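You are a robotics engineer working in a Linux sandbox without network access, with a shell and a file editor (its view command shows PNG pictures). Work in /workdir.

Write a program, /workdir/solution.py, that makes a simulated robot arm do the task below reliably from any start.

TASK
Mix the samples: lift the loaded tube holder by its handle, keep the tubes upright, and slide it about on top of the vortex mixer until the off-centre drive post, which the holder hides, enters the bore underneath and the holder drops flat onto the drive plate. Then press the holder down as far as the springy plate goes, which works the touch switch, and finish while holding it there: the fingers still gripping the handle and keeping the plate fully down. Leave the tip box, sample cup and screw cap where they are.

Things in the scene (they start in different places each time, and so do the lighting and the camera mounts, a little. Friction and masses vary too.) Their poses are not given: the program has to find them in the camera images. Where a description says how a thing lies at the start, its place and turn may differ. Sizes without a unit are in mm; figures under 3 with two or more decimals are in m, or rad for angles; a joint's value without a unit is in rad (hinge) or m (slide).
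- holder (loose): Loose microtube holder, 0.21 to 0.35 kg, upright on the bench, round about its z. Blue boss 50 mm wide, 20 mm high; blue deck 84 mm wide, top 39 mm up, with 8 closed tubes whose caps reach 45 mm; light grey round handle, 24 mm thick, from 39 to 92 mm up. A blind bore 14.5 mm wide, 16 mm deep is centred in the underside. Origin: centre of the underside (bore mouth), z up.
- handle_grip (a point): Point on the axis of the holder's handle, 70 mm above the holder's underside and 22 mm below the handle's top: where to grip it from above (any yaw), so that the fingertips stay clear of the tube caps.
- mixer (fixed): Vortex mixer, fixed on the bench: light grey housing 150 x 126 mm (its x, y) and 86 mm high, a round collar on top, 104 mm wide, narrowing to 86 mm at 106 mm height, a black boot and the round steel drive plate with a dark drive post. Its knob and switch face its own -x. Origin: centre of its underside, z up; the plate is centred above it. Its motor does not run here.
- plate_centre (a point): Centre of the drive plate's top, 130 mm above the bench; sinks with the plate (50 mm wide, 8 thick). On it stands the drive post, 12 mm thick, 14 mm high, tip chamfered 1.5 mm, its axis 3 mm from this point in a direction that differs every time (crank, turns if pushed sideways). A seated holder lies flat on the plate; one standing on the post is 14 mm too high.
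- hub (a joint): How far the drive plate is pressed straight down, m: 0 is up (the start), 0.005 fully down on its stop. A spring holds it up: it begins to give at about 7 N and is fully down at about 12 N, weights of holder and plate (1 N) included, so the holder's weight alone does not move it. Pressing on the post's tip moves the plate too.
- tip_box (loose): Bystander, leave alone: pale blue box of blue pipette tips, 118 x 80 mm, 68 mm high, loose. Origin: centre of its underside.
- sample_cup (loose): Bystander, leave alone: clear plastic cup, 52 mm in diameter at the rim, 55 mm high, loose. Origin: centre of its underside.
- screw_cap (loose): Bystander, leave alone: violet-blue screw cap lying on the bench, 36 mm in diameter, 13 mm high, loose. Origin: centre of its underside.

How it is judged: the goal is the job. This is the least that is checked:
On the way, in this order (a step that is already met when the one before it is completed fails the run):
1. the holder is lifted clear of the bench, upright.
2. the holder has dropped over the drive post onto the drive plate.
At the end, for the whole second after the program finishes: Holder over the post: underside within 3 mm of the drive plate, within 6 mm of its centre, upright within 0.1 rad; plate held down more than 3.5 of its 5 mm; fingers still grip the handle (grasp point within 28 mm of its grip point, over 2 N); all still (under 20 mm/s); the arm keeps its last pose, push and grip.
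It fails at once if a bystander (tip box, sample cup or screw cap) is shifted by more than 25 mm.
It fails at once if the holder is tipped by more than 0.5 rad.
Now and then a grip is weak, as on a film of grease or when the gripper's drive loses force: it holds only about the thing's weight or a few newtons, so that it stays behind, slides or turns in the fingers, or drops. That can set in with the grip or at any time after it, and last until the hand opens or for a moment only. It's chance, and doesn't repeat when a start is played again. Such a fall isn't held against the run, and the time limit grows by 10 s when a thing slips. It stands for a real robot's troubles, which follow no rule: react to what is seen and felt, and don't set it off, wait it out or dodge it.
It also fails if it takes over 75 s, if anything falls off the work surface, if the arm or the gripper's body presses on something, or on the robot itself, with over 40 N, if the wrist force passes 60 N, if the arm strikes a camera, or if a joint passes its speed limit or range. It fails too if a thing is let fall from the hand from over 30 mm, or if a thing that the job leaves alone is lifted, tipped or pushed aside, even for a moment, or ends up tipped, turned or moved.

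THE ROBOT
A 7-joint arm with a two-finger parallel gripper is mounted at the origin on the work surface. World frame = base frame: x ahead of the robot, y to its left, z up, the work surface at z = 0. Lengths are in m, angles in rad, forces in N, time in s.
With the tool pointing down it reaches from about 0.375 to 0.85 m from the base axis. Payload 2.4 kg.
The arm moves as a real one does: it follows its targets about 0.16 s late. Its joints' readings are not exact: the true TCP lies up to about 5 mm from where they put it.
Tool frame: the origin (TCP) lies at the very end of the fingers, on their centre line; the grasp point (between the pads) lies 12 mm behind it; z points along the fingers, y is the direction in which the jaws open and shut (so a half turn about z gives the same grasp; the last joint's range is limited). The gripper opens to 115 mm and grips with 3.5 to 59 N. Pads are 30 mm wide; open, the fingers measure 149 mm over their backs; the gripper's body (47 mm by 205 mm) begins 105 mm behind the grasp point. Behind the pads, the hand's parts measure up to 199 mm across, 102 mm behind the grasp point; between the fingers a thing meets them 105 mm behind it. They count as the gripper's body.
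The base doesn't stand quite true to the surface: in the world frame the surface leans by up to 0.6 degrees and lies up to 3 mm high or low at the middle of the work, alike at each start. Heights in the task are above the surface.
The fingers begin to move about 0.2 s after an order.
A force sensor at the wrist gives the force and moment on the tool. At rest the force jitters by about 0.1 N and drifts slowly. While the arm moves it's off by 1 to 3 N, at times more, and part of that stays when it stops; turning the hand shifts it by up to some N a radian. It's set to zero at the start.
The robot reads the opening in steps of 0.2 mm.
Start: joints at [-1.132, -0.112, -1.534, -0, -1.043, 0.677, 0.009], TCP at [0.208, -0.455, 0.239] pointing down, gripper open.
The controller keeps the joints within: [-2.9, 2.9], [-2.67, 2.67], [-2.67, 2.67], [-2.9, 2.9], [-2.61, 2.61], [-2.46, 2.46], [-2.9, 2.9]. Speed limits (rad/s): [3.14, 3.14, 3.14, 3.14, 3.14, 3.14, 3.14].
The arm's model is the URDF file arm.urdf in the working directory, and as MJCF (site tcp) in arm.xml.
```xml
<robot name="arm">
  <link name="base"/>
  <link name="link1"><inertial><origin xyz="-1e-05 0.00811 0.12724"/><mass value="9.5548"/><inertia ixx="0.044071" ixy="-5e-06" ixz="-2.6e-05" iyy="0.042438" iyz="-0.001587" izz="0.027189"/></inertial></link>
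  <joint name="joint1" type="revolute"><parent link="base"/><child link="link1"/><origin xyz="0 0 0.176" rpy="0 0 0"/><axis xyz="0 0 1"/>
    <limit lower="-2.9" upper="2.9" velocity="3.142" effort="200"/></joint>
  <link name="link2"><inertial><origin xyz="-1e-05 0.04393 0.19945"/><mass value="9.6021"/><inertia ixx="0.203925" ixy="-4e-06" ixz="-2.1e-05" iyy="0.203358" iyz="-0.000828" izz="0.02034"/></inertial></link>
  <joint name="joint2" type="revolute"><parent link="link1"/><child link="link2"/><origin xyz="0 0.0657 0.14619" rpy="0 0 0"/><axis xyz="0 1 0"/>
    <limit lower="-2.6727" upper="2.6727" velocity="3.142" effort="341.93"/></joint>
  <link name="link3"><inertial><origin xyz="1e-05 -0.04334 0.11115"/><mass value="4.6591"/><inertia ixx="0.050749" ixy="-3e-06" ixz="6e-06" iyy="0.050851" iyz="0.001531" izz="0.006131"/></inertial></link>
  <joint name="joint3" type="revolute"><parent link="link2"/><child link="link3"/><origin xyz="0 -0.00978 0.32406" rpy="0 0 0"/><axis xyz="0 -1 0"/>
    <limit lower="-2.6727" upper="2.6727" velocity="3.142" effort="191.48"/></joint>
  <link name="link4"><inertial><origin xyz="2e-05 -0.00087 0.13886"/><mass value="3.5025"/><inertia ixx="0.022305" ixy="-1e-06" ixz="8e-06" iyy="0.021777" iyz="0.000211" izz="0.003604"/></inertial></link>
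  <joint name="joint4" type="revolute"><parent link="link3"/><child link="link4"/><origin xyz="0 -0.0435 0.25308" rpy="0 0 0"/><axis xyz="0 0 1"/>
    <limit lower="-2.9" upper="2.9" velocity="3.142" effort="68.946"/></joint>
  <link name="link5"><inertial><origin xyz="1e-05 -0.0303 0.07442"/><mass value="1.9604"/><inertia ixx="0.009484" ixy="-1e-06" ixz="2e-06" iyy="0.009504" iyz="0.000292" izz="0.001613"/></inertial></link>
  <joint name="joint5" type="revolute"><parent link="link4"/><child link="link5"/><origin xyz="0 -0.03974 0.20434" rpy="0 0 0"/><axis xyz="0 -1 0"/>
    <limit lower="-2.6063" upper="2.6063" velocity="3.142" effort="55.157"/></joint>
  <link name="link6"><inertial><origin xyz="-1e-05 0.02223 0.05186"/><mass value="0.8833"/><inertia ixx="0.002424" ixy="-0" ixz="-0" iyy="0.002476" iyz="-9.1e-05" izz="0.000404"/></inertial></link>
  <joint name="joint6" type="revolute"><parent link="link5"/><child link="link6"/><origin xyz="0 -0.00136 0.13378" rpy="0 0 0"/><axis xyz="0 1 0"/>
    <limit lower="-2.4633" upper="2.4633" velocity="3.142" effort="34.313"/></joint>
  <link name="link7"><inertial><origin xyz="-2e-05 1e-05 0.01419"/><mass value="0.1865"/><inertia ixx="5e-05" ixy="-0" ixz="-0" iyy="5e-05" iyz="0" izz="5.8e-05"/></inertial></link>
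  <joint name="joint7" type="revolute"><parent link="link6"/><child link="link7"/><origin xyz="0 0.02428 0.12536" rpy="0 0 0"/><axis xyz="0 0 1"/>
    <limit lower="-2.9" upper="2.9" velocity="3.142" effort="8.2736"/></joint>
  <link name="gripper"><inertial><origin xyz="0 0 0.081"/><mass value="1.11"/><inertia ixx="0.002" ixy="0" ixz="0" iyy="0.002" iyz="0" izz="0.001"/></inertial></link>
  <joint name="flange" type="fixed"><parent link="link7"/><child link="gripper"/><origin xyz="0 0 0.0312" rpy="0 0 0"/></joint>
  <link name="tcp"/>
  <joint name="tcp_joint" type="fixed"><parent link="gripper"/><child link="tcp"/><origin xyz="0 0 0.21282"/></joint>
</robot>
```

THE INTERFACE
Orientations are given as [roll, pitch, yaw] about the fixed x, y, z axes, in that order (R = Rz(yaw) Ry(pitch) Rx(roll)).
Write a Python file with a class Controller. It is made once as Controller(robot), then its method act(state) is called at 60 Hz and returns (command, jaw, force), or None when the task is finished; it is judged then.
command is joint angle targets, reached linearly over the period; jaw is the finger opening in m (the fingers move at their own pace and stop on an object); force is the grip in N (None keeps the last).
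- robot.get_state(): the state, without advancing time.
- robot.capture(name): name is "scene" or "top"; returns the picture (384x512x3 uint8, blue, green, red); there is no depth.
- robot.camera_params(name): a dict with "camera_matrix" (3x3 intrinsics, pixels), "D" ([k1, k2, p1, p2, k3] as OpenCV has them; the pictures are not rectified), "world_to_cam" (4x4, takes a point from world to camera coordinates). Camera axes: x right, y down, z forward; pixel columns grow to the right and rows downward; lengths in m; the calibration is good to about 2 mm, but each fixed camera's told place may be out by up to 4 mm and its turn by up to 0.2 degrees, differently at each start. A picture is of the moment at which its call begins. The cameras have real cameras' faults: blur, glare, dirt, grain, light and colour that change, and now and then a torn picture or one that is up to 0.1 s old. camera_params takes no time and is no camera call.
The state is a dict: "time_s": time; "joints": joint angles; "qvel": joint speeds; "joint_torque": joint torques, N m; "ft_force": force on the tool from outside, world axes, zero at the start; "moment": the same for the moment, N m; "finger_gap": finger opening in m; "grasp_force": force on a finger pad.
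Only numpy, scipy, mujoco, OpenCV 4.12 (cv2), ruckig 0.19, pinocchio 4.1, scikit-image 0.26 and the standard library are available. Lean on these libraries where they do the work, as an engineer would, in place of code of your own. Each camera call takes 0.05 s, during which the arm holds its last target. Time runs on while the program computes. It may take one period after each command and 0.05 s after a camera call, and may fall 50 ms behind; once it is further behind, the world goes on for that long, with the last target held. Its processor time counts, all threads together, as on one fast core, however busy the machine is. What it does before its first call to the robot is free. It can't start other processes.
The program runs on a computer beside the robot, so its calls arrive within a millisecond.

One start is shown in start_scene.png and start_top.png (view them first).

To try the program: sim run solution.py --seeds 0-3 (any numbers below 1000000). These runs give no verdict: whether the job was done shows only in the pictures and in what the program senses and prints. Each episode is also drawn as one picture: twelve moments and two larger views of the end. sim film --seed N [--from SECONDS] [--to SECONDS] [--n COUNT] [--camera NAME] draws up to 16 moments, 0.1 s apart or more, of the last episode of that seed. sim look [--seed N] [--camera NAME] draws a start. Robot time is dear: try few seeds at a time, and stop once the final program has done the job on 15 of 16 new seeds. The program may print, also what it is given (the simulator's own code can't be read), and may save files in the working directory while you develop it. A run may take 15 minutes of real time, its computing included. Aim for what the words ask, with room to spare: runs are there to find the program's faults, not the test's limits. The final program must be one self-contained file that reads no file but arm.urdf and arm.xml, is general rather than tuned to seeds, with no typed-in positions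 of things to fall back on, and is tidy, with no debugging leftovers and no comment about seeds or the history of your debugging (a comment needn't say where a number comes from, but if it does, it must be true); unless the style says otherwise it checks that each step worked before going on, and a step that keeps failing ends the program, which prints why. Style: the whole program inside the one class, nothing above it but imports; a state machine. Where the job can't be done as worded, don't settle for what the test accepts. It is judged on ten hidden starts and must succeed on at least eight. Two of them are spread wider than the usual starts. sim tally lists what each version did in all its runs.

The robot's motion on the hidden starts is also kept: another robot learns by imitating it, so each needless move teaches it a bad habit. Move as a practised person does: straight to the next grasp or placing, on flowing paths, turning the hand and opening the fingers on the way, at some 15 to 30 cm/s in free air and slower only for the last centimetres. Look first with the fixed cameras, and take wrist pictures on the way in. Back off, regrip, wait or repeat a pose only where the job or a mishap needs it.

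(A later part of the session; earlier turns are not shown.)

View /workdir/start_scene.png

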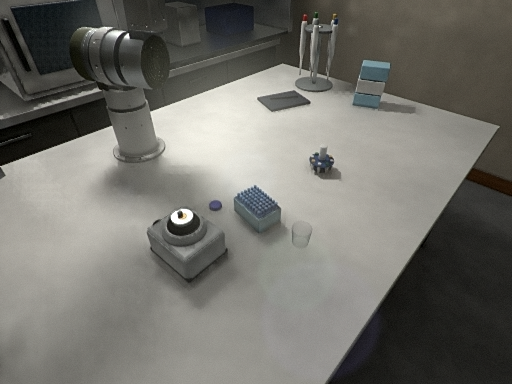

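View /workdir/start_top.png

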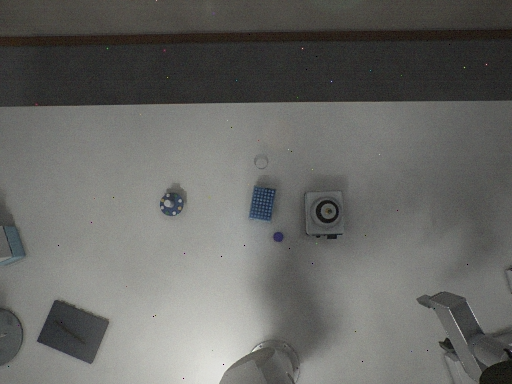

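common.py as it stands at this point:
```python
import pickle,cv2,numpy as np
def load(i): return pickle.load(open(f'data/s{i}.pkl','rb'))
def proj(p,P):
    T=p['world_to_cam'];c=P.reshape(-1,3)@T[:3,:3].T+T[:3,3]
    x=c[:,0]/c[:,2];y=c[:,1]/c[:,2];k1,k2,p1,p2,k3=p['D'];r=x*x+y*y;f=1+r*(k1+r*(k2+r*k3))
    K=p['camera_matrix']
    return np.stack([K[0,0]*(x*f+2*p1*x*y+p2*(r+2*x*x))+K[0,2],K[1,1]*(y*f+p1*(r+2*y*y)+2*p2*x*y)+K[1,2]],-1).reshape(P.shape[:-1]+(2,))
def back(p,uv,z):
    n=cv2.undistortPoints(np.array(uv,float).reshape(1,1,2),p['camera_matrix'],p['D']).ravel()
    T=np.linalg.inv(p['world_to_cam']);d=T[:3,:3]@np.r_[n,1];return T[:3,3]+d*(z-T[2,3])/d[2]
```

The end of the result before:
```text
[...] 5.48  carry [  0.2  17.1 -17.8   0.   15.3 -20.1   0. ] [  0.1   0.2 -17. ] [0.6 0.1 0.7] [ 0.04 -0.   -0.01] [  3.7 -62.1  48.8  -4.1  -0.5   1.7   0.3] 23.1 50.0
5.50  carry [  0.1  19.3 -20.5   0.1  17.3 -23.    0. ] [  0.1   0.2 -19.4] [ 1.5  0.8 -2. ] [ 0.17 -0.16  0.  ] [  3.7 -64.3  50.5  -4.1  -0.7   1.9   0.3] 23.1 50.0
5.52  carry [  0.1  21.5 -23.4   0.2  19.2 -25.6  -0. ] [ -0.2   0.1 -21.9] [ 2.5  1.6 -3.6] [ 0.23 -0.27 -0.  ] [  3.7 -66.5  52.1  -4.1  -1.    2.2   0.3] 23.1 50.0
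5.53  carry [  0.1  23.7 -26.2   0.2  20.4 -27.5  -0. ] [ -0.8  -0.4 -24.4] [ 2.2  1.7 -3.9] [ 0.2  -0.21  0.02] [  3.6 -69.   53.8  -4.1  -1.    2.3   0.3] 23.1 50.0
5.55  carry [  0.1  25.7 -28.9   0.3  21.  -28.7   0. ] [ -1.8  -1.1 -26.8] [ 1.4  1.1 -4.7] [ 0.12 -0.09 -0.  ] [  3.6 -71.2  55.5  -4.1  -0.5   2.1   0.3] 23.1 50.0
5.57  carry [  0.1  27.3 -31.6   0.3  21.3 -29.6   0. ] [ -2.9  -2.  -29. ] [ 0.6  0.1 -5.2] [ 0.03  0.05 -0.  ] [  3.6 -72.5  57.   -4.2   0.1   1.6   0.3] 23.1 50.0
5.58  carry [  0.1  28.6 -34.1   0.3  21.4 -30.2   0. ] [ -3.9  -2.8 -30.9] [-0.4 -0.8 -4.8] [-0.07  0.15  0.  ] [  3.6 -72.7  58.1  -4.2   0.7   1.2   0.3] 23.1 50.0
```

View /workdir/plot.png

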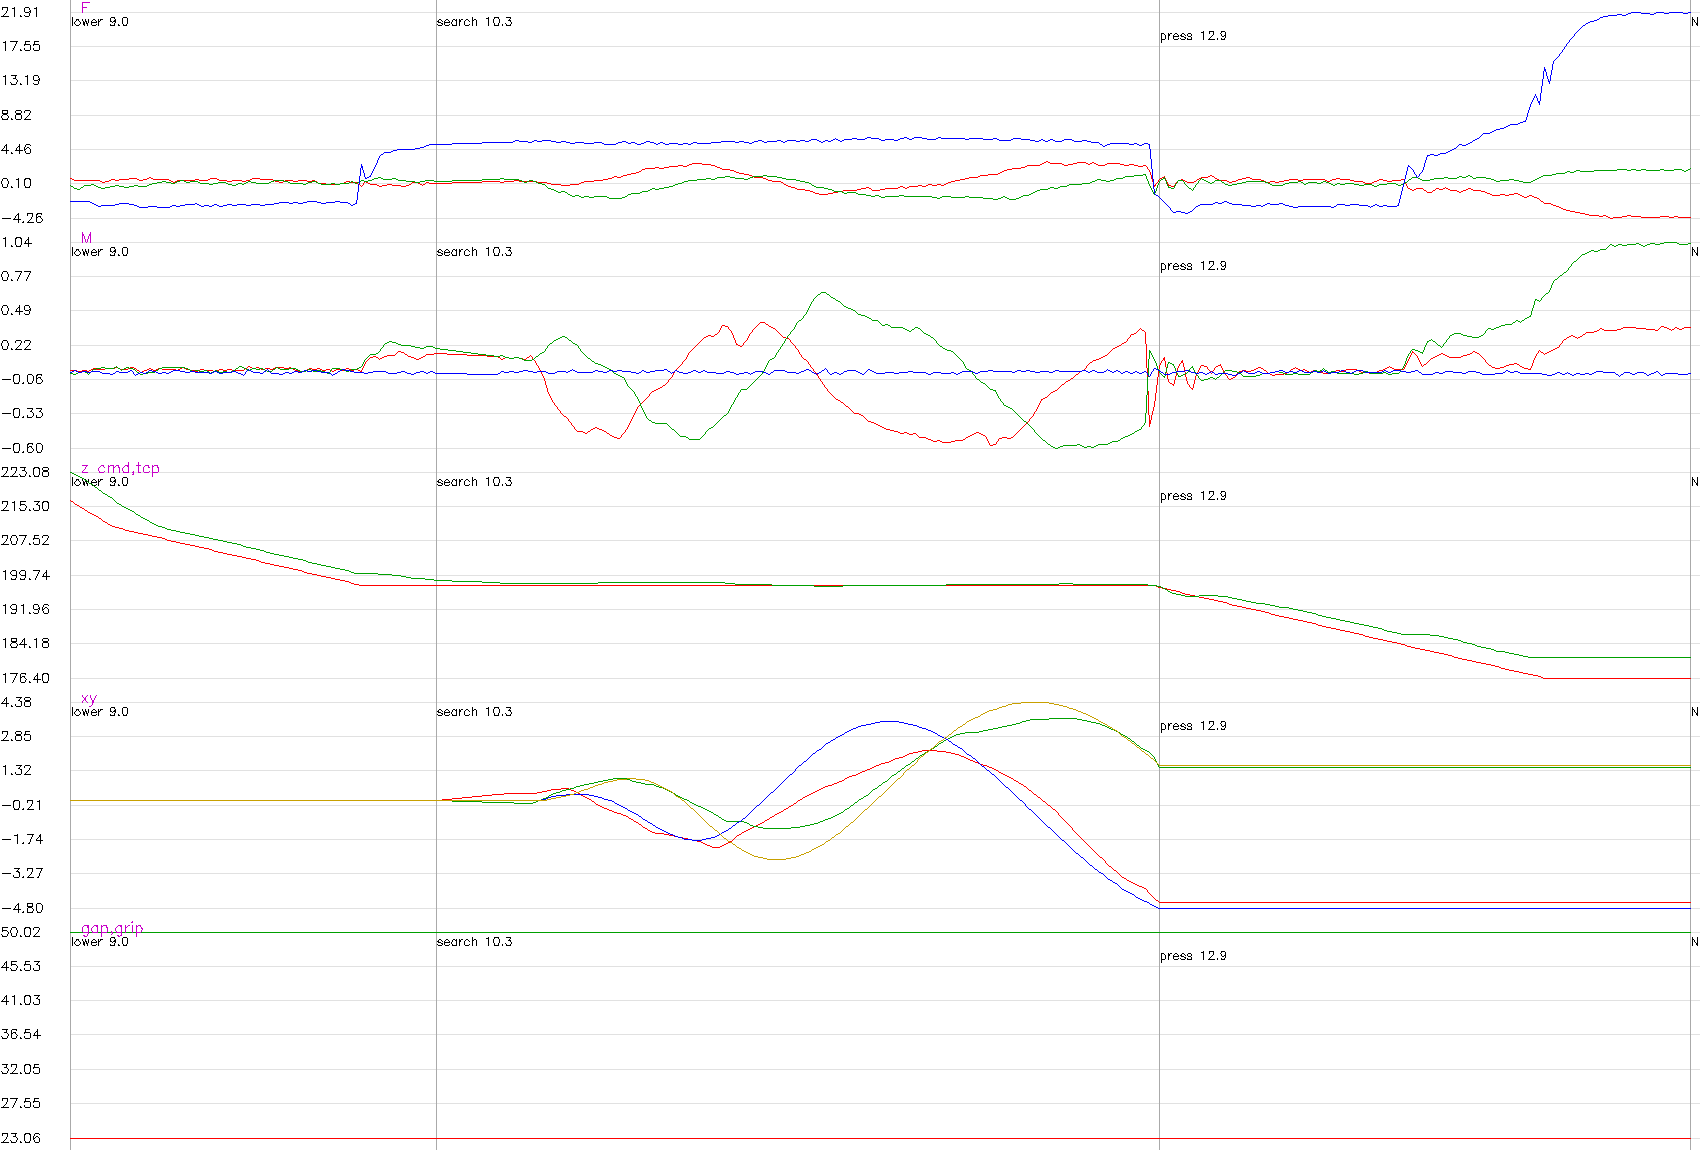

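```bash
cd /workdir; cat > solution.py <<'E'
from collections import Counter, deque

import cv2
import mujoco
import numpy as np
from ruckig import InputParameter, Ruckig, Trajectory
from scipy.optimize import least_squares
from scipy.spatial.transform import Rotation


class Controller:
    """Seats the tube holder on the vortex mixer's drive post and holds the plate down.

    A state machine. Each state is a generator that yields once per control period and
    returns the name of the next state.

        the job:  look > approach > grasp > carry > aim > lower > [slide] > press > confirm
        mishaps:  lost, withdraw, lift_off, put_back, regrip

    The top camera finds the holder, the plate and the post. Once the arm hides them from
    above, the scene camera measures the holder against the mixer, and the wrist force
    tells when the post has entered the bore and when the plate is on its stop.
    """

    DT = 1 / 60
    LAG = 0.16
    UP = np.array([0.0, 0.0, 1.0])
    MAX_VISITS = 5

    # Holder, m. Heights are above its underside.
    DECK_R, DECK_Z = 0.042, 0.039
    CAP_RING_R, CAP_R, CAP_Z = 0.034, 0.0058, 0.045
    HANDLE_GAP = 0.023          # finger gap on the handle
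    GRIP_Z = 0.058              # TCP height that puts the grasp point on the grip point

    # Mixer, m. Heights are above the bench.
    BOOT_R, BOOT_Z = 0.0375, 0.106
    PLATE_Z, POST_Z = 0.130, 0.144
    PLATE_TRAVEL, CRANK = 0.005, 0.003

    # Heights of the holder's underside on its way, m.
    CARRY_Z, HOVER_Z = 0.190, 0.166
    SEATED_BELOW = 0.1345

    # Hand. The open fingers stay over the deck, clear of whatever stands beside it.
    OPEN_GAP = 0.052
    GRIP_N, FIRM_N = 50.0, 25.0

    # Upward force on the holder from what it stands on, N.
    TOUCH_N, SPRING_N, SLIDE_N, PRESSED_N = 3.0, 5.5, 7.0, 13.0

    # Speeds, m/s.
    TRAVEL_V, NEAR_V, TOUCH_V, SLIDE_V = 0.28, 0.05, 0.018, 0.012

    # In contact each joint sticks when it reverses. So the slide uses only the base and
    # the wrist pitch, and leads each of them by its dead band (rad).
    SLIDE_JOINTS = [0, 5]
    DEAD_BAND = np.array([0.0036, 0.0045])

    def __init__(self, robot):
        cv2.setNumThreads(1)
        self.model = mujoco.MjModel.from_xml_path("arm.xml")
        self.data = mujoco.MjData(self.model)
        self.robot = robot
        self.cameras = {name: robot.camera_params(name) for name in ("top", "scene")}
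        self.eye = np.linalg.inv(self.cameras["scene"]["world_to_cam"])[:3, 3]
        self.sensed = robot.get_state()
        self.forces = deque(maxlen=6)

        # What the arm is told to do.
        self.q = np.array(self.sensed["joints"])
        self.goal, self.turn = self.forward(self.q)
        self.velocity = np.zeros(3)
        self.trim = np.zeros(7)             # joint offsets of the slide
        self.jaw = self.sensed["finger_gap"]
        self.home = self.goal.copy()

        # What is known of the scene.
        self.holder = self.caps = None      # where the holder stood; its caps' angles and shades
        self.post = None                    # the post's tip
        self.ahead = self.across = None     # level axes of the scene camera's view of the mixer
        self.upright = None                 # tool orientation for the whole job
        self.scene_error = None             # where the scene camera sees the mixer, less where it is

        # What is known of the grip.
        self.holding = False
        self.slipped = False
        self.target = None                  # TCP x, y that puts the bore over the post
        self.hang = self.GRIP_Z             # from the TCP down to the holder's underside
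        self.hanging_force = None           # wrist force with the holder hanging free

        self.visits = Counter()
        self.trouble = ""
        self.state = self.steps = None
        self.enter("look")

    # ------------------------------------------------------------------ state machine

    def act(self, state):
        self.sensed = state
        self.forces.append(state["ft_force"])
        if self.holding:
            self.slipped |= state["grasp_force"] < self.FIRM_N
            if state["finger_gap"] < self.HANDLE_GAP - 0.008:
                self.enter(self.mishap("the holder slid out of the fingers", "lost"))
        before = self.goal.copy()
        while self.state:
            try:
                next(self.steps)
            except StopIteration as finished:
                self.enter(finished.value)
            else:
                self.velocity = (self.goal - before) / self.DT
                self.solve_joints()
                return self.q + self.trim, self.jaw, self.GRIP_N
        return None

    def enter(self, name):
        self.visits[name] += 1
        if self.visits[name] > self.MAX_VISITS:
            print(f"Giving up, '{name}' was tried {self.MAX_VISITS} times: {self.trouble}.")
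            name = None
        self.state = name
        self.steps = getattr(self, name)() if name else None

    def mishap(self, what, next_state):
        self.trouble = what
        print(f"{self.sensed['time_s']:.1f} s, {self.state}: {what}")
        return next_state

    # ------------------------------------------------------------------ the job

    def look(self):
        """Find the mixer (once) and the holder with the fixed cameras."""
        top = self.picture("top", 3)
        yield
        if self.post is None and not self.find_mixer(top):
            return self.mishap("the mixer is not to be seen", "look")
        if not self.find_holder(top):
            self.mishap("no upright holder is to be seen on the bench", "look")
            yield from self.travel([[*self.goal[:2], self.goal[2]], self.home])
            yield from self.hold(2 * self.LAG)
            return "look"
        return "approach"

    def approach(self):
        self.jaw = self.OPEN_GAP
        self.target = self.post[:2].copy()
        x, y = self.holder[:2]
        yield from self.travel([[x, y, 0.19], [x, y, self.GRIP_Z]], self.upright)
        return "grasp"

    def grasp(self):
        """Close on the handle. How far that pushes the holder is the hand's error along the jaws."""
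        push = yield from self.close_fingers()
        if abs(self.sensed["finger_gap"] - self.HANDLE_GAP) > 0.004:
            return self.mishap("the fingers missed the handle", "withdraw")
        self.target -= push[:2]
        if not self.holding:
            self.mishap("the grip is weak", "grasp")
            yield from self.open_fingers()
            return "grasp"
        self.hanging_force = None
        return "carry"

    def carry(self):
        start = self.goal[:2]
        high = self.CARRY_Z + self.hang
        way = [[*start, high], [*self.target, high], [*self.target, self.HOVER_Z + self.hang]]
        for _ in self.travel(way):
            yield
            just_lifted = np.linalg.norm(self.goal[:2] - start) < 0.05
            if just_lifted and self.sensed["grasp_force"] < self.FIRM_N:
                self.mishap("the grip went weak", "put_back")
                yield from self.brake()
                return "put_back"
        return "aim"

    def aim(self):
        """Above the post: see how the holder hangs in the hand, and line it up."""
        yield from self.hold(self.LAG + 0.04)
        seen = self.see_holder(self.tcp()[2] - self.hang)
        yield
        self.hanging_force = np.mean(self.forces, axis=0)
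        if seen is not None:
            side, height = seen
            tcp = self.tcp()
            self.target += self.across[:2] * ((tcp[:2] - self.target) @ self.across[:2] - side)
            self.hang = tcp[2] - height
            self.slipped |= abs(self.hang - self.GRIP_Z) > 0.008
        return "lower"

    def lower(self):
        """Go down until the holder stands on something: the plate or the post's tip."""
        while self.load()[2] < self.TOUCH_N:
            if self.height() < self.PLATE_Z - 0.012:
                return self.mishap("the holder met neither post nor plate", "lift_off")
            clear = self.goal[2] - self.hang > self.POST_Z + 0.008
            self.sink(self.NEAR_V if clear else self.TOUCH_V)
            self.goal[:2] += 0.15 * (self.target - self.goal[:2])
            yield
        return "press" if self.height() < self.SEATED_BELOW else "slide"

    def slide(self):
        """Slide on the post's tip, toward where the camera puts the post and then round it.

        The plate's spring is slightly loaded, so the post jumps into the bore when they meet.
        """
        touch_z = self.tcp()[2]
        yield from self.hold(self.LAG)
        if self.load()[2] < self.TOUCH_N:
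            return "press"
        height = self.POST_Z - (touch_z - self.tcp()[2])
        seen = self.see_holder(height)
        yield
        if seen is not None and seen[1] < self.SEATED_BELOW - 0.002:
            return "press"
        self.hang = touch_z - self.POST_Z
        centre = np.zeros(2) if seen is None else self.way_to_post(*seen, height)
        self.target = self.tcp()[:2] + centre
        if self.load()[2] < self.SPRING_N - 1.0:
            self.slipped = True
            return self.mishap("the grip is too weak to slide the holder", "lift_off")

        joints = self.SLIDE_JOINTS
        to_joints = np.linalg.inv(self.jacobian(self.q, self.hang)[:2, joints])
        origin = self.sensed["joints"][joints]
        bias = -self.DEAD_BAND * np.sign(self.sensed["joint_torque"][joints])
        delay = round(self.LAG / self.DT)
        ordered = deque([np.zeros(2)] * delay, maxlen=delay)
        outcome = None
        for offset in self.search_path(centre):
            moved = self.sensed["joints"][joints] - origin
            load = self.load()
            if load[2] < self.TOUCH_N or np.linalg.norm(load[:2]) > 8.0:
                outcome = "press"
                break
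            if self.tcp()[2] < touch_z - self.PLATE_TRAVEL - 0.001:
                self.slipped = True
                outcome = self.mishap("the fingers slid down the handle", "lift_off")
                break
            wanted = to_joints @ offset
            lead = self.DEAD_BAND * np.tanh((wanted - ordered[-1]) / self.DT / 0.004)
            bias += 2.0 * self.DT * (ordered[0] - moved)
            ordered.append(wanted)
            self.trim[joints] = wanted + bias + lead
            self.sink(0.002 * max(0.0, self.SLIDE_N - load[2]))
            yield
        self.q[joints] += moved
        self.trim[:] = 0.0
        self.goal, self.turn = self.forward(self.q)
        # A bore found far from where it should be means that the holder has turned in the fingers.
        self.slipped |= np.linalg.norm(self.tcp()[:2] - self.target) > 0.006
        return outcome or self.mishap("the slide did not find the post", "put_back")

    def press(self):
        """Go down until the force is more than the spring can give."""
        free_z = start_z = self.tcp()[2]
        while self.load()[2] < self.PRESSED_N:
            z = self.tcp()[2]
            if self.load()[2] < self.TOUCH_N + 0.5:
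                free_z = z
            if free_z - z > self.PLATE_TRAVEL + 0.002 or start_z - z > 0.028:
                self.slipped = True
                return self.mishap("the hand sinks further than the plate can", "confirm")
            self.sink(self.TOUCH_V)
            yield
        return "confirm"

    def confirm(self):
        """Finish only with the holder seen on the plate, the plate on its stop and a sound grip."""
        yield from self.hold(self.LAG + 0.1)
        bottom = self.PLATE_Z - self.PLATE_TRAVEL
        seen = self.see_holder(bottom)
        yield
        side, height = (0.0, self.height()) if seen is None else seen
        pressed = self.load()[2] > self.PRESSED_N
        if abs(side) > 0.008 or height > self.SEATED_BELOW - (0.003 if pressed else 0.0):
            self.hang = self.tcp()[2] - height
            return self.mishap("the holder is not down on the plate", "lift_off")
        if self.slipped or abs(self.tcp()[2] - height - self.GRIP_Z) > 0.010:
            return self.mishap("the handle has moved in the fingers", "regrip")
        if not pressed:
            return self.mishap("the push has faded", "regrip")
        print(f"Done: the holder is seated and held down with {self.load()[2]:.0f} N.")
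        return None

    # ------------------------------------------------------------------ mishaps

    def lost(self):
        """The fingers are empty. The holder may have dropped into its seat, or onto the bench."""
        self.holding = False
        self.jaw = self.OPEN_GAP
        self.trim[:] = 0.0
        yield from self.brake()
        if self.hanging_force is not None:
            yield from self.hold(2 * self.LAG)
            seen = self.see_holder(self.PLATE_Z)
            if seen is not None and np.abs(np.subtract(seen, (0.0, self.PLATE_Z))).max() < 0.005:
                return "regrip"
        return "withdraw"

    def withdraw(self):
        """Let go and swing outward, out of the top camera's view of the holder."""
        yield from self.open_fingers()
        above = np.array([*self.goal[:2], 0.27])
        aside = Rotation.from_rotvec(np.copysign(0.35, self.goal[1]) * self.UP).apply(above)
        yield from self.travel([above, aside], self.upright)
        yield from self.hold(self.LAG)
        return "look"

    def lift_off(self):
        """Lift the holder just off the post for another try; every other time, start afresh."""
        if self.visits["lift_off"] % 2 == 0:
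            return "put_back"
        z = self.POST_Z + 0.008 + self.hang
        yield from self.travel([[*self.goal[:2], z], [*self.target, z]], self.upright, self.NEAR_V)
        return "aim"

    def put_back(self):
        """Stand the holder on the bench where it was, to take a new grip."""
        spot = self.holder[:2]
        way = [[*spot, self.hang + 0.025]]
        if np.linalg.norm(self.goal[:2] - spot) > 0.02:
            high = self.CARRY_Z + self.hang
            way = [[*self.goal[:2], high], [*spot, high], *way]
        yield from self.travel(way, self.upright)
        yield from self.hold(self.LAG)
        self.hanging_force = np.mean(self.forces, axis=0)
        while self.load()[2] < self.TOUCH_N and self.goal[2] > self.GRIP_Z - 0.006:
            self.sink(1.5 * self.TOUCH_V)
            yield
        self.hanging_force = None
        return "withdraw"

    def regrip(self):
        """The seated holder stands by itself: let it settle flat and take the handle anew."""
        x, y, z = self.goal
        self.holding = False
        self.jaw = self.OPEN_GAP
        if self.load()[2] > self.PRESSED_N:
            yield from self.travel([[x, y, z + 2 * self.PLATE_TRAVEL]])
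        yield from self.open_fingers()
        yield from self.travel([[x, y, self.PLATE_Z + self.GRIP_Z]], self.upright)
        yield from self.close_fingers()
        if not self.holding:
            return self.mishap("the new grip did not take", "regrip")
        return "press"

    # ------------------------------------------------------------------ hand and senses

    def open_fingers(self):
        self.holding = False
        self.jaw = self.OPEN_GAP
        for _ in self.hold(1.0):
            if self.sensed["finger_gap"] > self.HANDLE_GAP + 0.012:
                return
            yield

    def close_fingers(self):
        """Close, note whether the grip is sound, and return how far it pushed the holder."""
        self.jaw = 0.0
        first_gap, resting, moment = None, self.sensed["moment"], np.zeros(3)
        for _ in self.hold(0.9):
            yield
            pad_force = self.sensed["grasp_force"]
            if pad_force > self.FIRM_N:
                break
            if pad_force > 0.05:
                first_gap = first_gap or self.sensed["finger_gap"]
                if self.sensed["finger_gap"] > self.HANDLE_GAP + 0.001:
                    moment += self.sensed["moment"] - resting
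            elif first_gap is None:
                resting = self.sensed["moment"]
        yield from self.hold(0.05)
        self.holding = (self.sensed["grasp_force"] > self.FIRM_N
                        and abs(self.sensed["finger_gap"] - self.HANDLE_GAP) < 0.004)
        self.slipped = False
        self.hang = self.GRIP_Z
        jaws = self.turn[:, 1]
        distance = ((first_gap or self.HANDLE_GAP) - self.HANDLE_GAP) / 2
        return np.sign(np.cross(moment, self.UP) @ jaws) * distance * jaws

    def load(self):
        """Force on the holder from its surroundings."""
        return (self.forces[-1] + self.forces[-2]) / 2 - self.hanging_force

    def tcp(self):
        return self.forward(self.sensed["joints"])[0]

    def height(self):
        """Height of the holder's underside, by the joints."""
        return self.tcp()[2] - self.hang

    # ------------------------------------------------------------------ motion

    def forward(self, q):
        self.data.qpos[:] = q
        mujoco.mj_kinematics(self.model, self.data)
        return self.data.site_xpos[0].copy(), self.data.site_xmat[0].reshape(3, 3).copy()

    def jacobian(self, q, beyond=0.0):
        """Jacobian of the point on the tool's axis that lies `beyond` the TCP."""
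        position, turn = self.forward(q)
        mujoco.mj_comPos(self.model, self.data)
        jacobian = np.zeros((6, 7))
        mujoco.mj_jac(self.model, self.data, jacobian[:3], jacobian[3:],
                      position + beyond * turn[:, 2], self.model.site_bodyid[0])
        return jacobian

    def solve_joints(self):
        """Bring the joint targets to the ordered pose by damped least squares."""
        for _ in range(2):
            position, turn = self.forward(self.q)
            error = np.r_[self.goal - position, Rotation.from_matrix(self.turn @ turn.T).as_rotvec()]
            jacobian = self.jacobian(self.q)
            self.q += jacobian.T @ np.linalg.solve(jacobian @ jacobian.T + 1e-4 * np.eye(6), error)

    def hold(self, seconds):
        for _ in range(round(seconds / self.DT)):
            yield

    def sink(self, speed):
        self.goal = self.goal - speed * self.DT * self.UP

    def brake(self):
        velocity = self.velocity
        for share in np.linspace(1.0, 0.0, 14):
            self.goal = self.goal + share * self.DT * velocity
            yield

    def travel(self, points, turn=None, speed=TRAVEL_V):
        """Move to the last point in one flowing motion, turning the hand on the way."""
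        path = self.rounded_path([self.goal, *points])
        along = np.r_[0.0, np.cumsum(np.linalg.norm(np.diff(path, axis=0), axis=1))]
        if along[-1] < 0.0005:
            return
        job, timing = InputParameter(1), Trajectory(1)
        job.current_position, job.target_position = [0.0], [along[-1]]
        job.max_velocity, job.max_acceleration, job.max_jerk = [speed], [0.6], [3.0]
        Ruckig(1).calculate(job, timing)
        start = self.turn
        swing = Rotation.from_matrix((start if turn is None else turn) @ start.T).as_rotvec()
        for t in np.arange(self.DT, timing.duration + self.DT, self.DT):
            distance = timing.at_time(min(t, timing.duration))[0][0]
            self.goal = np.array([np.interp(distance, along, axis) for axis in path.T])
            u = min(1.0, 1.25 * t / timing.duration)
            self.turn = Rotation.from_rotvec(swing * u * u * (3 - 2 * u)).as_matrix() @ start
            yield

    @staticmethod
    def rounded_path(points):
        """Dense path past the points, with rounded corners; its legs are arcs about the base."""
        reach, rounding = 0.55, 0.12
        polar = np.array([[np.hypot(x, y), reach * np.arctan2(y, x), z] for x, y, z in points])
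        u = np.linspace(0.0, 1.0, 40)[:, None]
        pieces, last = [], polar[0]
        for before, corner, after in zip(polar, polar[1:], polar[2:]):
            a, b = (corner + leg * rounding / max(2 * rounding, np.linalg.norm(leg))
                    for leg in (before - corner, after - corner))
            pieces += [last + u * (a - last), (1 - u) ** 2 * a + 2 * u * (1 - u) * corner + u ** 2 * b]
            last = b
        radius, arc, z = np.vstack([*pieces, last + u * (polar[-1] - last)]).T
        return np.c_[radius * np.cos(arc / reach), radius * np.sin(arc / reach), z]

    def search_path(self, centre):
        """Offsets, one per period: straight to `centre`, then a spiral out from it."""
        pitch, limit = 0.0035, 0.010
        step = self.SLIDE_V * self.DT
        yield from np.linspace(np.zeros(2), centre, 2 + int(np.linalg.norm(centre) / step))
        heading = np.arctan2(centre[1], centre[0])
        angle = radius = 0.0
        while radius < limit:
            angle += step / max(radius, 0.002)
            radius = pitch * angle / (2 * np.pi)
            yield centre + radius * np.array([np.cos(heading + angle), np.sin(heading + angle)])

    # ------------------------------------------------------------------ cameras

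    def picture(self, camera, count=1):
        frames = np.array([self.robot.capture(camera) for _ in range(count)])
        return np.sort(frames, axis=0)[count // 2].astype(np.float32)

    def sample(self, camera, image, points):
        """The image's values at a 2-D array of world points."""
        params = self.cameras[camera]
        local = points @ params["world_to_cam"][:3, :3].T + params["world_to_cam"][:3, 3]
        x, y = local[..., 0] / local[..., 2], local[..., 1] / local[..., 2]
        k1, k2, p1, p2, k3 = params["D"]
        r2 = x * x + y * y
        radial = 1 + r2 * (k1 + r2 * (k2 + r2 * k3))
        bent = np.dstack([x * radial + 2 * p1 * x * y + p2 * (r2 + 2 * x * x),
                          y * radial + 2 * p2 * x * y + p1 * (r2 + 2 * y * y), np.ones_like(x)])
        pixels = (bent @ params["camera_matrix"][:2].T).astype(np.float32)
        return cv2.remap(np.ascontiguousarray(image), pixels, None, cv2.INTER_CUBIC,
                         borderMode=cv2.BORDER_REPLICATE)

    @staticmethod
    def circle(radius=1.0, z=0.0, count=48):
        angles = np.linspace(0.0, 2 * np.pi, count, endpoint=False)
        return np.c_[radius * np.cos(angles), radius * np.sin(angles), np.full(count, z)]

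    # ------------------------------------------------------------------ top camera

    def find_mixer(self, top):
        """Find the black boot and the dark post in it, then the same boot in the scene camera."""
        grey = top.mean(axis=2)
        rings = {0.007: 0.4, 0.025: 0.8, 0.038: 0.0, 0.050: 1.0}
        boot = self.find_disc(np.log(grey + 8), rings, grey, self.BOOT_R, self.BOOT_Z)
        if boot is None:
            return False
        base = boot * [1, 1, 0]
        ways = self.circle()
        spot = np.vstack([self.circle(0.004, count=12), self.circle(0.002, count=6)])
        spots = base + (self.POST_Z - 0.002) * self.UP + self.CRANK * ways[:, None] + spot
        way = -self.sample("top", top[..., 2], spots).mean(axis=1) @ ways
        post = base + self.POST_Z * self.UP + self.CRANK * way / max(np.linalg.norm(way), 1e-6)

        # With the jaws across the scene camera's view, it sees the holder between the fingers.
        view = (base - self.eye) * [1, 1, 0]
        self.ahead = view / np.linalg.norm(view)
        self.across = np.cross(self.UP, self.ahead)
        self.upright = np.column_stack([self.ahead, -self.across, -self.UP])

        parts = [([self.circle(0.043, self.BOOT_Z), self.circle(0.048, 0.096)], (1, 0)),
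                 ([self.circle(self.BOOT_R, self.BOOT_Z), self.circle(0.025, 0.122)], (0, 0)),
                 ([self.circle(0.027, 0.120), self.circle(0.027, 0.132)], None)]
        shift, score = self.match_sketch(self.picture("scene", 3), base, parts, (0.03, 0.16), [0])
        self.scene_error = shift if score > 0.6 else np.zeros(2)
        self.post = post
        return True

    def find_holder(self, top):
        """Find the blue deck, and how its caps stand."""
        blueness = np.log((top[..., 0] + 8) / (top[..., 2] + 8))
        rings = {0.013: 0.2, 0.027: 1.0, 0.042: 0.7, 0.056: 0.0}
        deck = self.find_disc(blueness, rings, top[..., 2], self.DECK_R, self.DECK_Z)
        if deck is None:
            return False
        self.holder = deck * [1, 1, 0]
        ring = self.holder + self.circle(self.CAP_RING_R, self.CAP_Z, 96)
        shades = self.sample("top", top[..., 1], ring[None])[0]
        shades = (shades - shades.min()) / np.ptp(shades)
        angles = np.linspace(0.0, 2 * np.pi, 96, endpoint=False)
        caps = np.angle(shades @ np.exp(8j * angles)) / 8 + np.arange(8) * np.pi / 4
        self.caps = list(zip(caps, np.interp(caps, angles, shades, period=2 * np.pi)))
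        return True

    def find_disc(self, feature, rings, image, radius, z):
        """Centre of a dark disc at height z within the arm's reach, or None.

        Candidates are where `feature` looks like `rings` (outer radius: value); the one whose
        rim in `image` is roundest wins.
        """
        step = 0.003
        x, y = np.meshgrid(np.arange(0.22, 0.92, step), np.arange(-0.62, 0.62, step), indexing="ij")
        grid = np.dstack([x, y, np.full_like(x, z)])
        half = int(max(rings) / step)
        span = step * np.arange(-half, half + 1)
        ring = np.searchsorted(list(rings)[:-1], np.hypot(span[:, None], span))
        template = np.float32(list(rings.values()))[ring]
        scores = cv2.matchTemplate(self.sample("top", feature, grid), template, cv2.TM_CCOEFF_NORMED)
        best, best_merit = None, 0.0
        for _ in range(5):
            _, score, _, (column, row) = cv2.minMaxLoc(scores)
            cv2.circle(scores, (column, row), half, -1.0, -1)
            centre, roundness = self.fit_rim(image, grid[row + half, column + half], radius)
            if score > 0.4 and roundness > 0.6 and score + roundness > best_merit:
                best, best_merit = centre, score + roundness
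        return best

    def fit_rim(self, image, centre, radius):
        """Fit a level circle to a dark-to-light rim; return its centre and the share of rim on it."""
        ways = self.circle()
        centre = centre.copy()
        for width in (0.008, 0.005):
            offsets = np.arange(-width, width, 0.0004)
            rays = self.sample("top", image, centre + ways[:, None] * (radius + offsets)[:, None])
            slopes = np.gradient(cv2.GaussianBlur(rays, (0, 0), 3, sigmaY=0.5), axis=1)
            edges = offsets[slopes.argmax(axis=1)]
            fit = least_squares(lambda shift: 1000 * (ways[:, :2] @ shift - edges), np.zeros(2),
                                jac=lambda _: 1000 * ways[:, :2], loss="cauchy", f_scale=0.7)
            centre[:2] += fit.x
        return centre, np.mean(np.abs(fit.fun) < 1.5)

    # ------------------------------------------------------------------ scene camera

    def see_holder(self, height):
        """The holder's offset across the view from the post, and its underside's height.

        `height` is a rough guess. The answer supposes that the holder is as far from the camera
        as the post. Two pictures must agree, or it is None.
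        """
        parts = [([self.circle(self.DECK_R + 0.007, self.DECK_Z)], (0.8, 0)),
                 ([self.circle(0.044, 0.0), self.circle(0.044, 0.030)], None),
                 ([self.circle(self.DECK_R, z) for z in (0.034, self.DECK_Z)], (0, 1))]
        for angle, shade in self.caps:
            place = self.CAP_RING_R * np.array([np.cos(angle), np.sin(angle), 0.0])
            parts.append(([place + self.circle(self.CAP_R, z) for z in (0.042, self.CAP_Z)], (shade, 0)))
        fingers = [a * self.ahead + b * self.across + z * self.UP
                   for a in (-0.018, 0.018) for b in (-0.027, 0.027) for z in (0.052, 0.120)]
        parts += [(fingers, None), ([self.circle(0.012, z) for z in (self.DECK_Z, 0.050)], None)]

        origin = np.array([*self.post[:2], height])
        shifts = []
        for _ in range(5):
            shift, score = self.match_sketch(self.picture("scene"), origin, parts, (-0.025, 0.085), [0, 1])
            if score < 0.45:
                continue
            for other in shifts:
                if np.linalg.norm(shift - other) < 0.002:
                    side, rise = (shift + other) / 2 - self.scene_error
                    return side, height + rise
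            shifts.append(shift)
        return None

    def way_to_post(self, side, seen_height, height):
        """Level move that brings the bore over the post, given the holder's true height."""
        ray = self.post + self.DECK_Z * self.UP - self.eye
        beyond = (seen_height - height) * (ray @ self.ahead) / -ray[2]
        return np.clip(-(side * self.across + beyond * self.ahead)[:2], -0.012, 0.012)

    def match_sketch(self, picture, origin, parts, heights, channels):
        """Shift (across, up) and score of the best match of a sketch to a scene picture.

        Picture and sketch are projected onto the upright plane through `origin` that faces the
        camera, between `heights`. `parts` are convex bodies about `origin`, from back to front,
        each with its (lightness, blueness), or with None where it may look like anything.
        """
        step = 0.001
        low, high = np.array([-0.055, heights[0]]), np.array([0.055, heights[1]])
        reach = np.array([0.025, 0.040])
        width, height = np.round((high - low) / step).astype(int) + 1
        sketch = np.zeros((height, width, 3), np.uint8)
        for points, look in parts:
            rays = origin + np.vstack(points) - self.eye
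            hits = self.eye - origin + rays * ((origin - self.eye) @ self.ahead / (rays @ self.ahead))[:, None]
            corners = np.round(16 * (np.c_[hits @ self.across, hits[:, 2]] - low) / step).astype(np.int32)
            colour = (0, 0, 0) if look is None else (255 * float(look[0]), 255 * look[1], 255)
            cv2.fillConvexPoly(sketch, cv2.convexHull(corners), colour, cv2.LINE_AA, 4)
        mask = np.float32(sketch[..., 2] > 200)
        sketch = cv2.GaussianBlur(np.float32(sketch), (0, 0), 1.3)
        sketch /= np.maximum(sketch[..., 2:], 1.0)

        side, up = np.meshgrid(*(np.arange(a, b + step / 2, step) for a, b in zip(low - reach, high + reach)))
        root = np.sqrt(picture + 4)
        view = self.sample("scene", np.dstack([root[..., 1], root[..., 0] - root[..., 2]]),
                           origin + side[..., None] * self.across + up[..., None] * self.UP)
        scores = np.mean([cv2.matchTemplate(view[..., k].copy(), sketch[..., k].copy(),
                                            cv2.TM_CCOEFF_NORMED, mask=mask) for k in channels], axis=0)
        scores = np.nan_to_num(scores, posinf=0.0, neginf=0.0)
        _, score, _, (column, row) = cv2.minMaxLoc(scores)
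        rows, columns = np.indices(scores.shape)
        weights = np.maximum(scores - score + 0.02, 0.0) * (np.hypot(rows - row, columns - column) < 5)
        peak = np.array([np.average(columns, weights=weights), np.average(rows, weights=weights)])
        return peak * step - reach, score
E
cat > off.py <<'E'
from common import *
import solution,time,glob,sys
np.set_printoptions(precision=1,suppress=True,linewidth=200)
class R:
    def __init__(s,d): s.d=d;s.i=0
    def camera_params(s,n): return s.d[n+'_p']
    def get_state(s): return s.d['st']
    def capture(s,n): s.i+=1;return s.d[n][s.i%len(s.d[n])]
class C(solution.Controller):
    def fit_rim(s,*a):
        r=super().fit_rim(*a);s.L.append(round(float(r[1]),2));return r
    def match_sketch(s,*a):
        r=super().match_sketch(*a);s.L.append('m%.2f'%r[1]);return r
for i in range(16):
    c=C(R(load(i)));c.L=[];t=time.process_time();top=c.picture('top',3);a=c.find_mixer(top);b=c.find_holder(top);t=time.process_time()-t
    n=c.see_holder(.13)
    print(i,c.post*1e3,c.holder*1e3,c.scene_error*1e3,c.L[:13],n,'%.2f'%t)
# IK range
c=C(R(load(0)));c.L=[];c.find_mixer(c.picture('top',3));q0=c.q.copy();g0,t0=c.goal,c.turn
for r in (.37,.5,.7,.8):
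  for th in (-.7,.8):
    c.q=q0.copy();c.goal,c.turn=g0,t0;Q=[];E=0;x,y=r*np.cos(th),r*np.sin(th)
    for w in ([[x,y,.19],[x,y,.058]],[[x,y,.27],[x,-y,.27]]):
      for _ in c.travel(w,c.upright): c.solve_joints();Q.append(c.q.copy());E=max(E,np.linalg.norm(c.forward(c.q)[0]-c.goal))
    Q=np.array(Q);print(r,th,Q.min(0),Q.max(0),'v %.2f err %.4f'%(abs(np.diff(Q,axis=0)).max()*60,E))
E
python3 off.py
```

```text
0 [ 557.2 -216.6  144. ] [550.7 362.    0. ] [5.3 9.5] [1.0, 0.42, 0.52, 0.5, 0.46, 'm0.93', 0.94, 0.33, 0.38, 0.5, 0.4, 'm0.34', 'm0.25'] None 0.08
1 [500.6 195.8 144. ] [ 592.7 -146.8    0. ] [ 1.3 -4.9] [1.0, 0.58, 0.38, 0.54, 0.48, 'm0.91', 0.9, 0.48, 0.31, 0.48, 0.35, 'm0.26', 'm0.27'] None 0.08
2 [ 519.6 -215.7  144. ] [651.2 216.5   0. ] [1.9 5.7] [1.0, 0.48, 0.5, 0.38, 0.54, 'm0.94', 0.96, 0.44, 0.48, 0.48, 0.4, 'm0.26', 'm0.26'] None 0.08
3 [471.9 190.  144. ] [ 484.1 -158.1    0. ] [2.  2.6] [1.0, 0.52, 0.52, 0.56, 0.5, 'm0.93', 0.94, 0.52, 0.23, 0.46, 0.44, 'm0.18', 'm0.24'] None 0.08
4 [ 592.8 -199.8  144. ] [541.5 186.8   0. ] [-1.6  1.4] [1.0, 0.5, 0.46, 0.5, 0.52, 'm0.96', 0.92, 0.33, 0.46, 0.4, 0.48, 'm0.34', 'm0.31'] None 0.08
5 [464.9 188.1 144. ] [ 663.5 -239.9    0. ] [2.2 1. ] [1.0, 0.42, 0.6, 0.52, 0.48, 'm0.90', 0.94, 0.42, 0.4, 0.29, 0.46, 'm0.39', 'm0.39'] None 0.09
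6 [ 541.2 -216.4  144. ] [606.4 117.1   0. ] [-3.5  0.3] [1.0, 0.48, 0.44, 0.6, 0.54, 'm0.95', 0.92, 0.29, 0.52, 0.5, 0.44, 'm0.20', 'm0.21'] None 0.08
7 [503.4 234.2 144. ] [545.5 -70.    0. ] [-1.9  3.7] [1.0, 0.44, 0.44, 0.33, 0.52, 'm0.93', 0.94, 0.46, 0.48, 0.52, 0.44, 'm0.48', 'm0.45'] (np.float64(0.002284459999351132), np.float64(0.08627442518549924)) 0.08
8 [ 522.4 -161.8  144. ] [506.5 162.5   0. ] [-2.8 -3.9] [1.0, 0.5, 0.42, 0.48, 0.46, 'm0.97', 1.0, 0.5, 0.44, 0.46, 0.42, 'm0.36', 'm0.36'] None 0.08
9 [568.9 241.6 144. ] [ 688.1 -165.7    0. ] [7.5 7. ] [1.0, 0.42, 0.42, 0.56, 0.44, 'm0.90', 0.92, 0.54, 0.42, 0.44, 0.44, 'm0.50', 'm0.51'] (np.float64(0.004221650184106543), np.float64(0.0831773322097111)) 0.08
10 [ 591.7 -223.6  144. ] [490.3 110.2   0. ] [-2.8 -0.3] [1.0, 0.31, 0.54, 0.54, 0.48, 'm0.91', 0.96, 0.38, 0.46, 0.38, 0.29, 'm0.25', 'm0.24'] None 0.08
11 [ 494.8 -200.8  144. ] [412.5 314.8   0. ] [ 0.1 -2.5] [1.0, 0.42, 0.5, 0.54, 0.4, 'm0.90', 0.96, 0.35, 0.44, 0.19, 0.35, 'm0.33', 'm0.33'] None 0.07
12 [508.8 177.3 144. ] [546.4 -72.7   0. ] [ 1.  -3.2] [1.0, 0.44, 0.54, 0.48, 0.52, 'm0.97', 0.98, 0.44, 0.4, 0.4, 0.33, 'm0.39', 'm0.39'] None 0.08
13 [470.4 245.7 144. ] [ 598.2 -117.6    0. ] [5.1 3.3] [1.0, 0.4, 0.52, 0.5, 0.35, 'm0.93', 0.85, 0.44, 0.52, 0.27, 0.48, 'm0.29', 'm0.29'] None 0.08
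14 [548.4 210.9 144. ] [ 465.2 -291.     0. ] [1.1 2.6] [1.0, 0.44, 0.44, 0.48, 0.5, 'm0.98', 0.96, 0.38, 0.52, 0.27, 0.48, 'm0.47', 'm0.44'] (np.float64(0.003986432941095708), np.float64(0.08736133613722938)) 0.07
15 [ 560.4 -171.8  144. ] [607.1 134.    0. ] [ 2.4 -2.5] [1.0, 0.44, 0.4, 0.46, 0.52, 'm0.98', 0.98, 0.29, 0.65, 0.6, 0.35, 'm0.22', 'm0.21'] None 0.07
0.37 -0.7 [-1.1 -0.5 -2.1 -0.  -1.2  0.3 -0.2] [ 0.7 -0.1 -1.5  0.  -1.   0.7  1.2] v 0.76 err 0.0000
0.37 0.8 [-1.1 -0.5 -2.1 -0.  -1.2  0.3 -0.3] [ 0.8 -0.1 -1.5  0.  -1.   0.7  1.3] v 0.76 err 0.0000
0.5 -0.7 [-1.1 -0.1 -1.8 -0.  -1.1  0.4 -0.2] [ 0.7 -0.  -1.5  0.  -0.9  0.7  1.2] v 0.56 err 0.0000
0.5 0.8 [-1.1 -0.1 -1.8 -0.  -1.1  0.4 -0.3] [ 0.8 -0.  -1.5  0.  -0.9  0.7  1.3] v 0.56 err 0.0000
0.7 -0.7 [-1.1 -0.1 -1.5 -0.  -1.   0.7 -0.2] [ 0.7  0.5 -0.9  0.  -0.7  1.   1.2] v 0.48 err 0.0000
0.7 0.8 [-1.1 -0.1 -1.5 -0.  -1.   0.7 -0.3] [ 0.8  0.5 -0.9  0.  -0.7  1.   1.3] v 0.53 err 0.0000
0.8 -0.7 [-1.1 -0.1 -1.5 -0.  -1.   0.7 -0.2] [ 0.7  0.8 -0.4  0.  -0.6  1.3  1.2] v 0.64 err 0.0000
0.8 0.8 [-1.1 -0.1 -1.5 -0.  -1.   0.7 -0.3] [ 0.8  0.8 -0.4  0.  -0.6  1.3  1.3] v 0.51 err 0.0000
```

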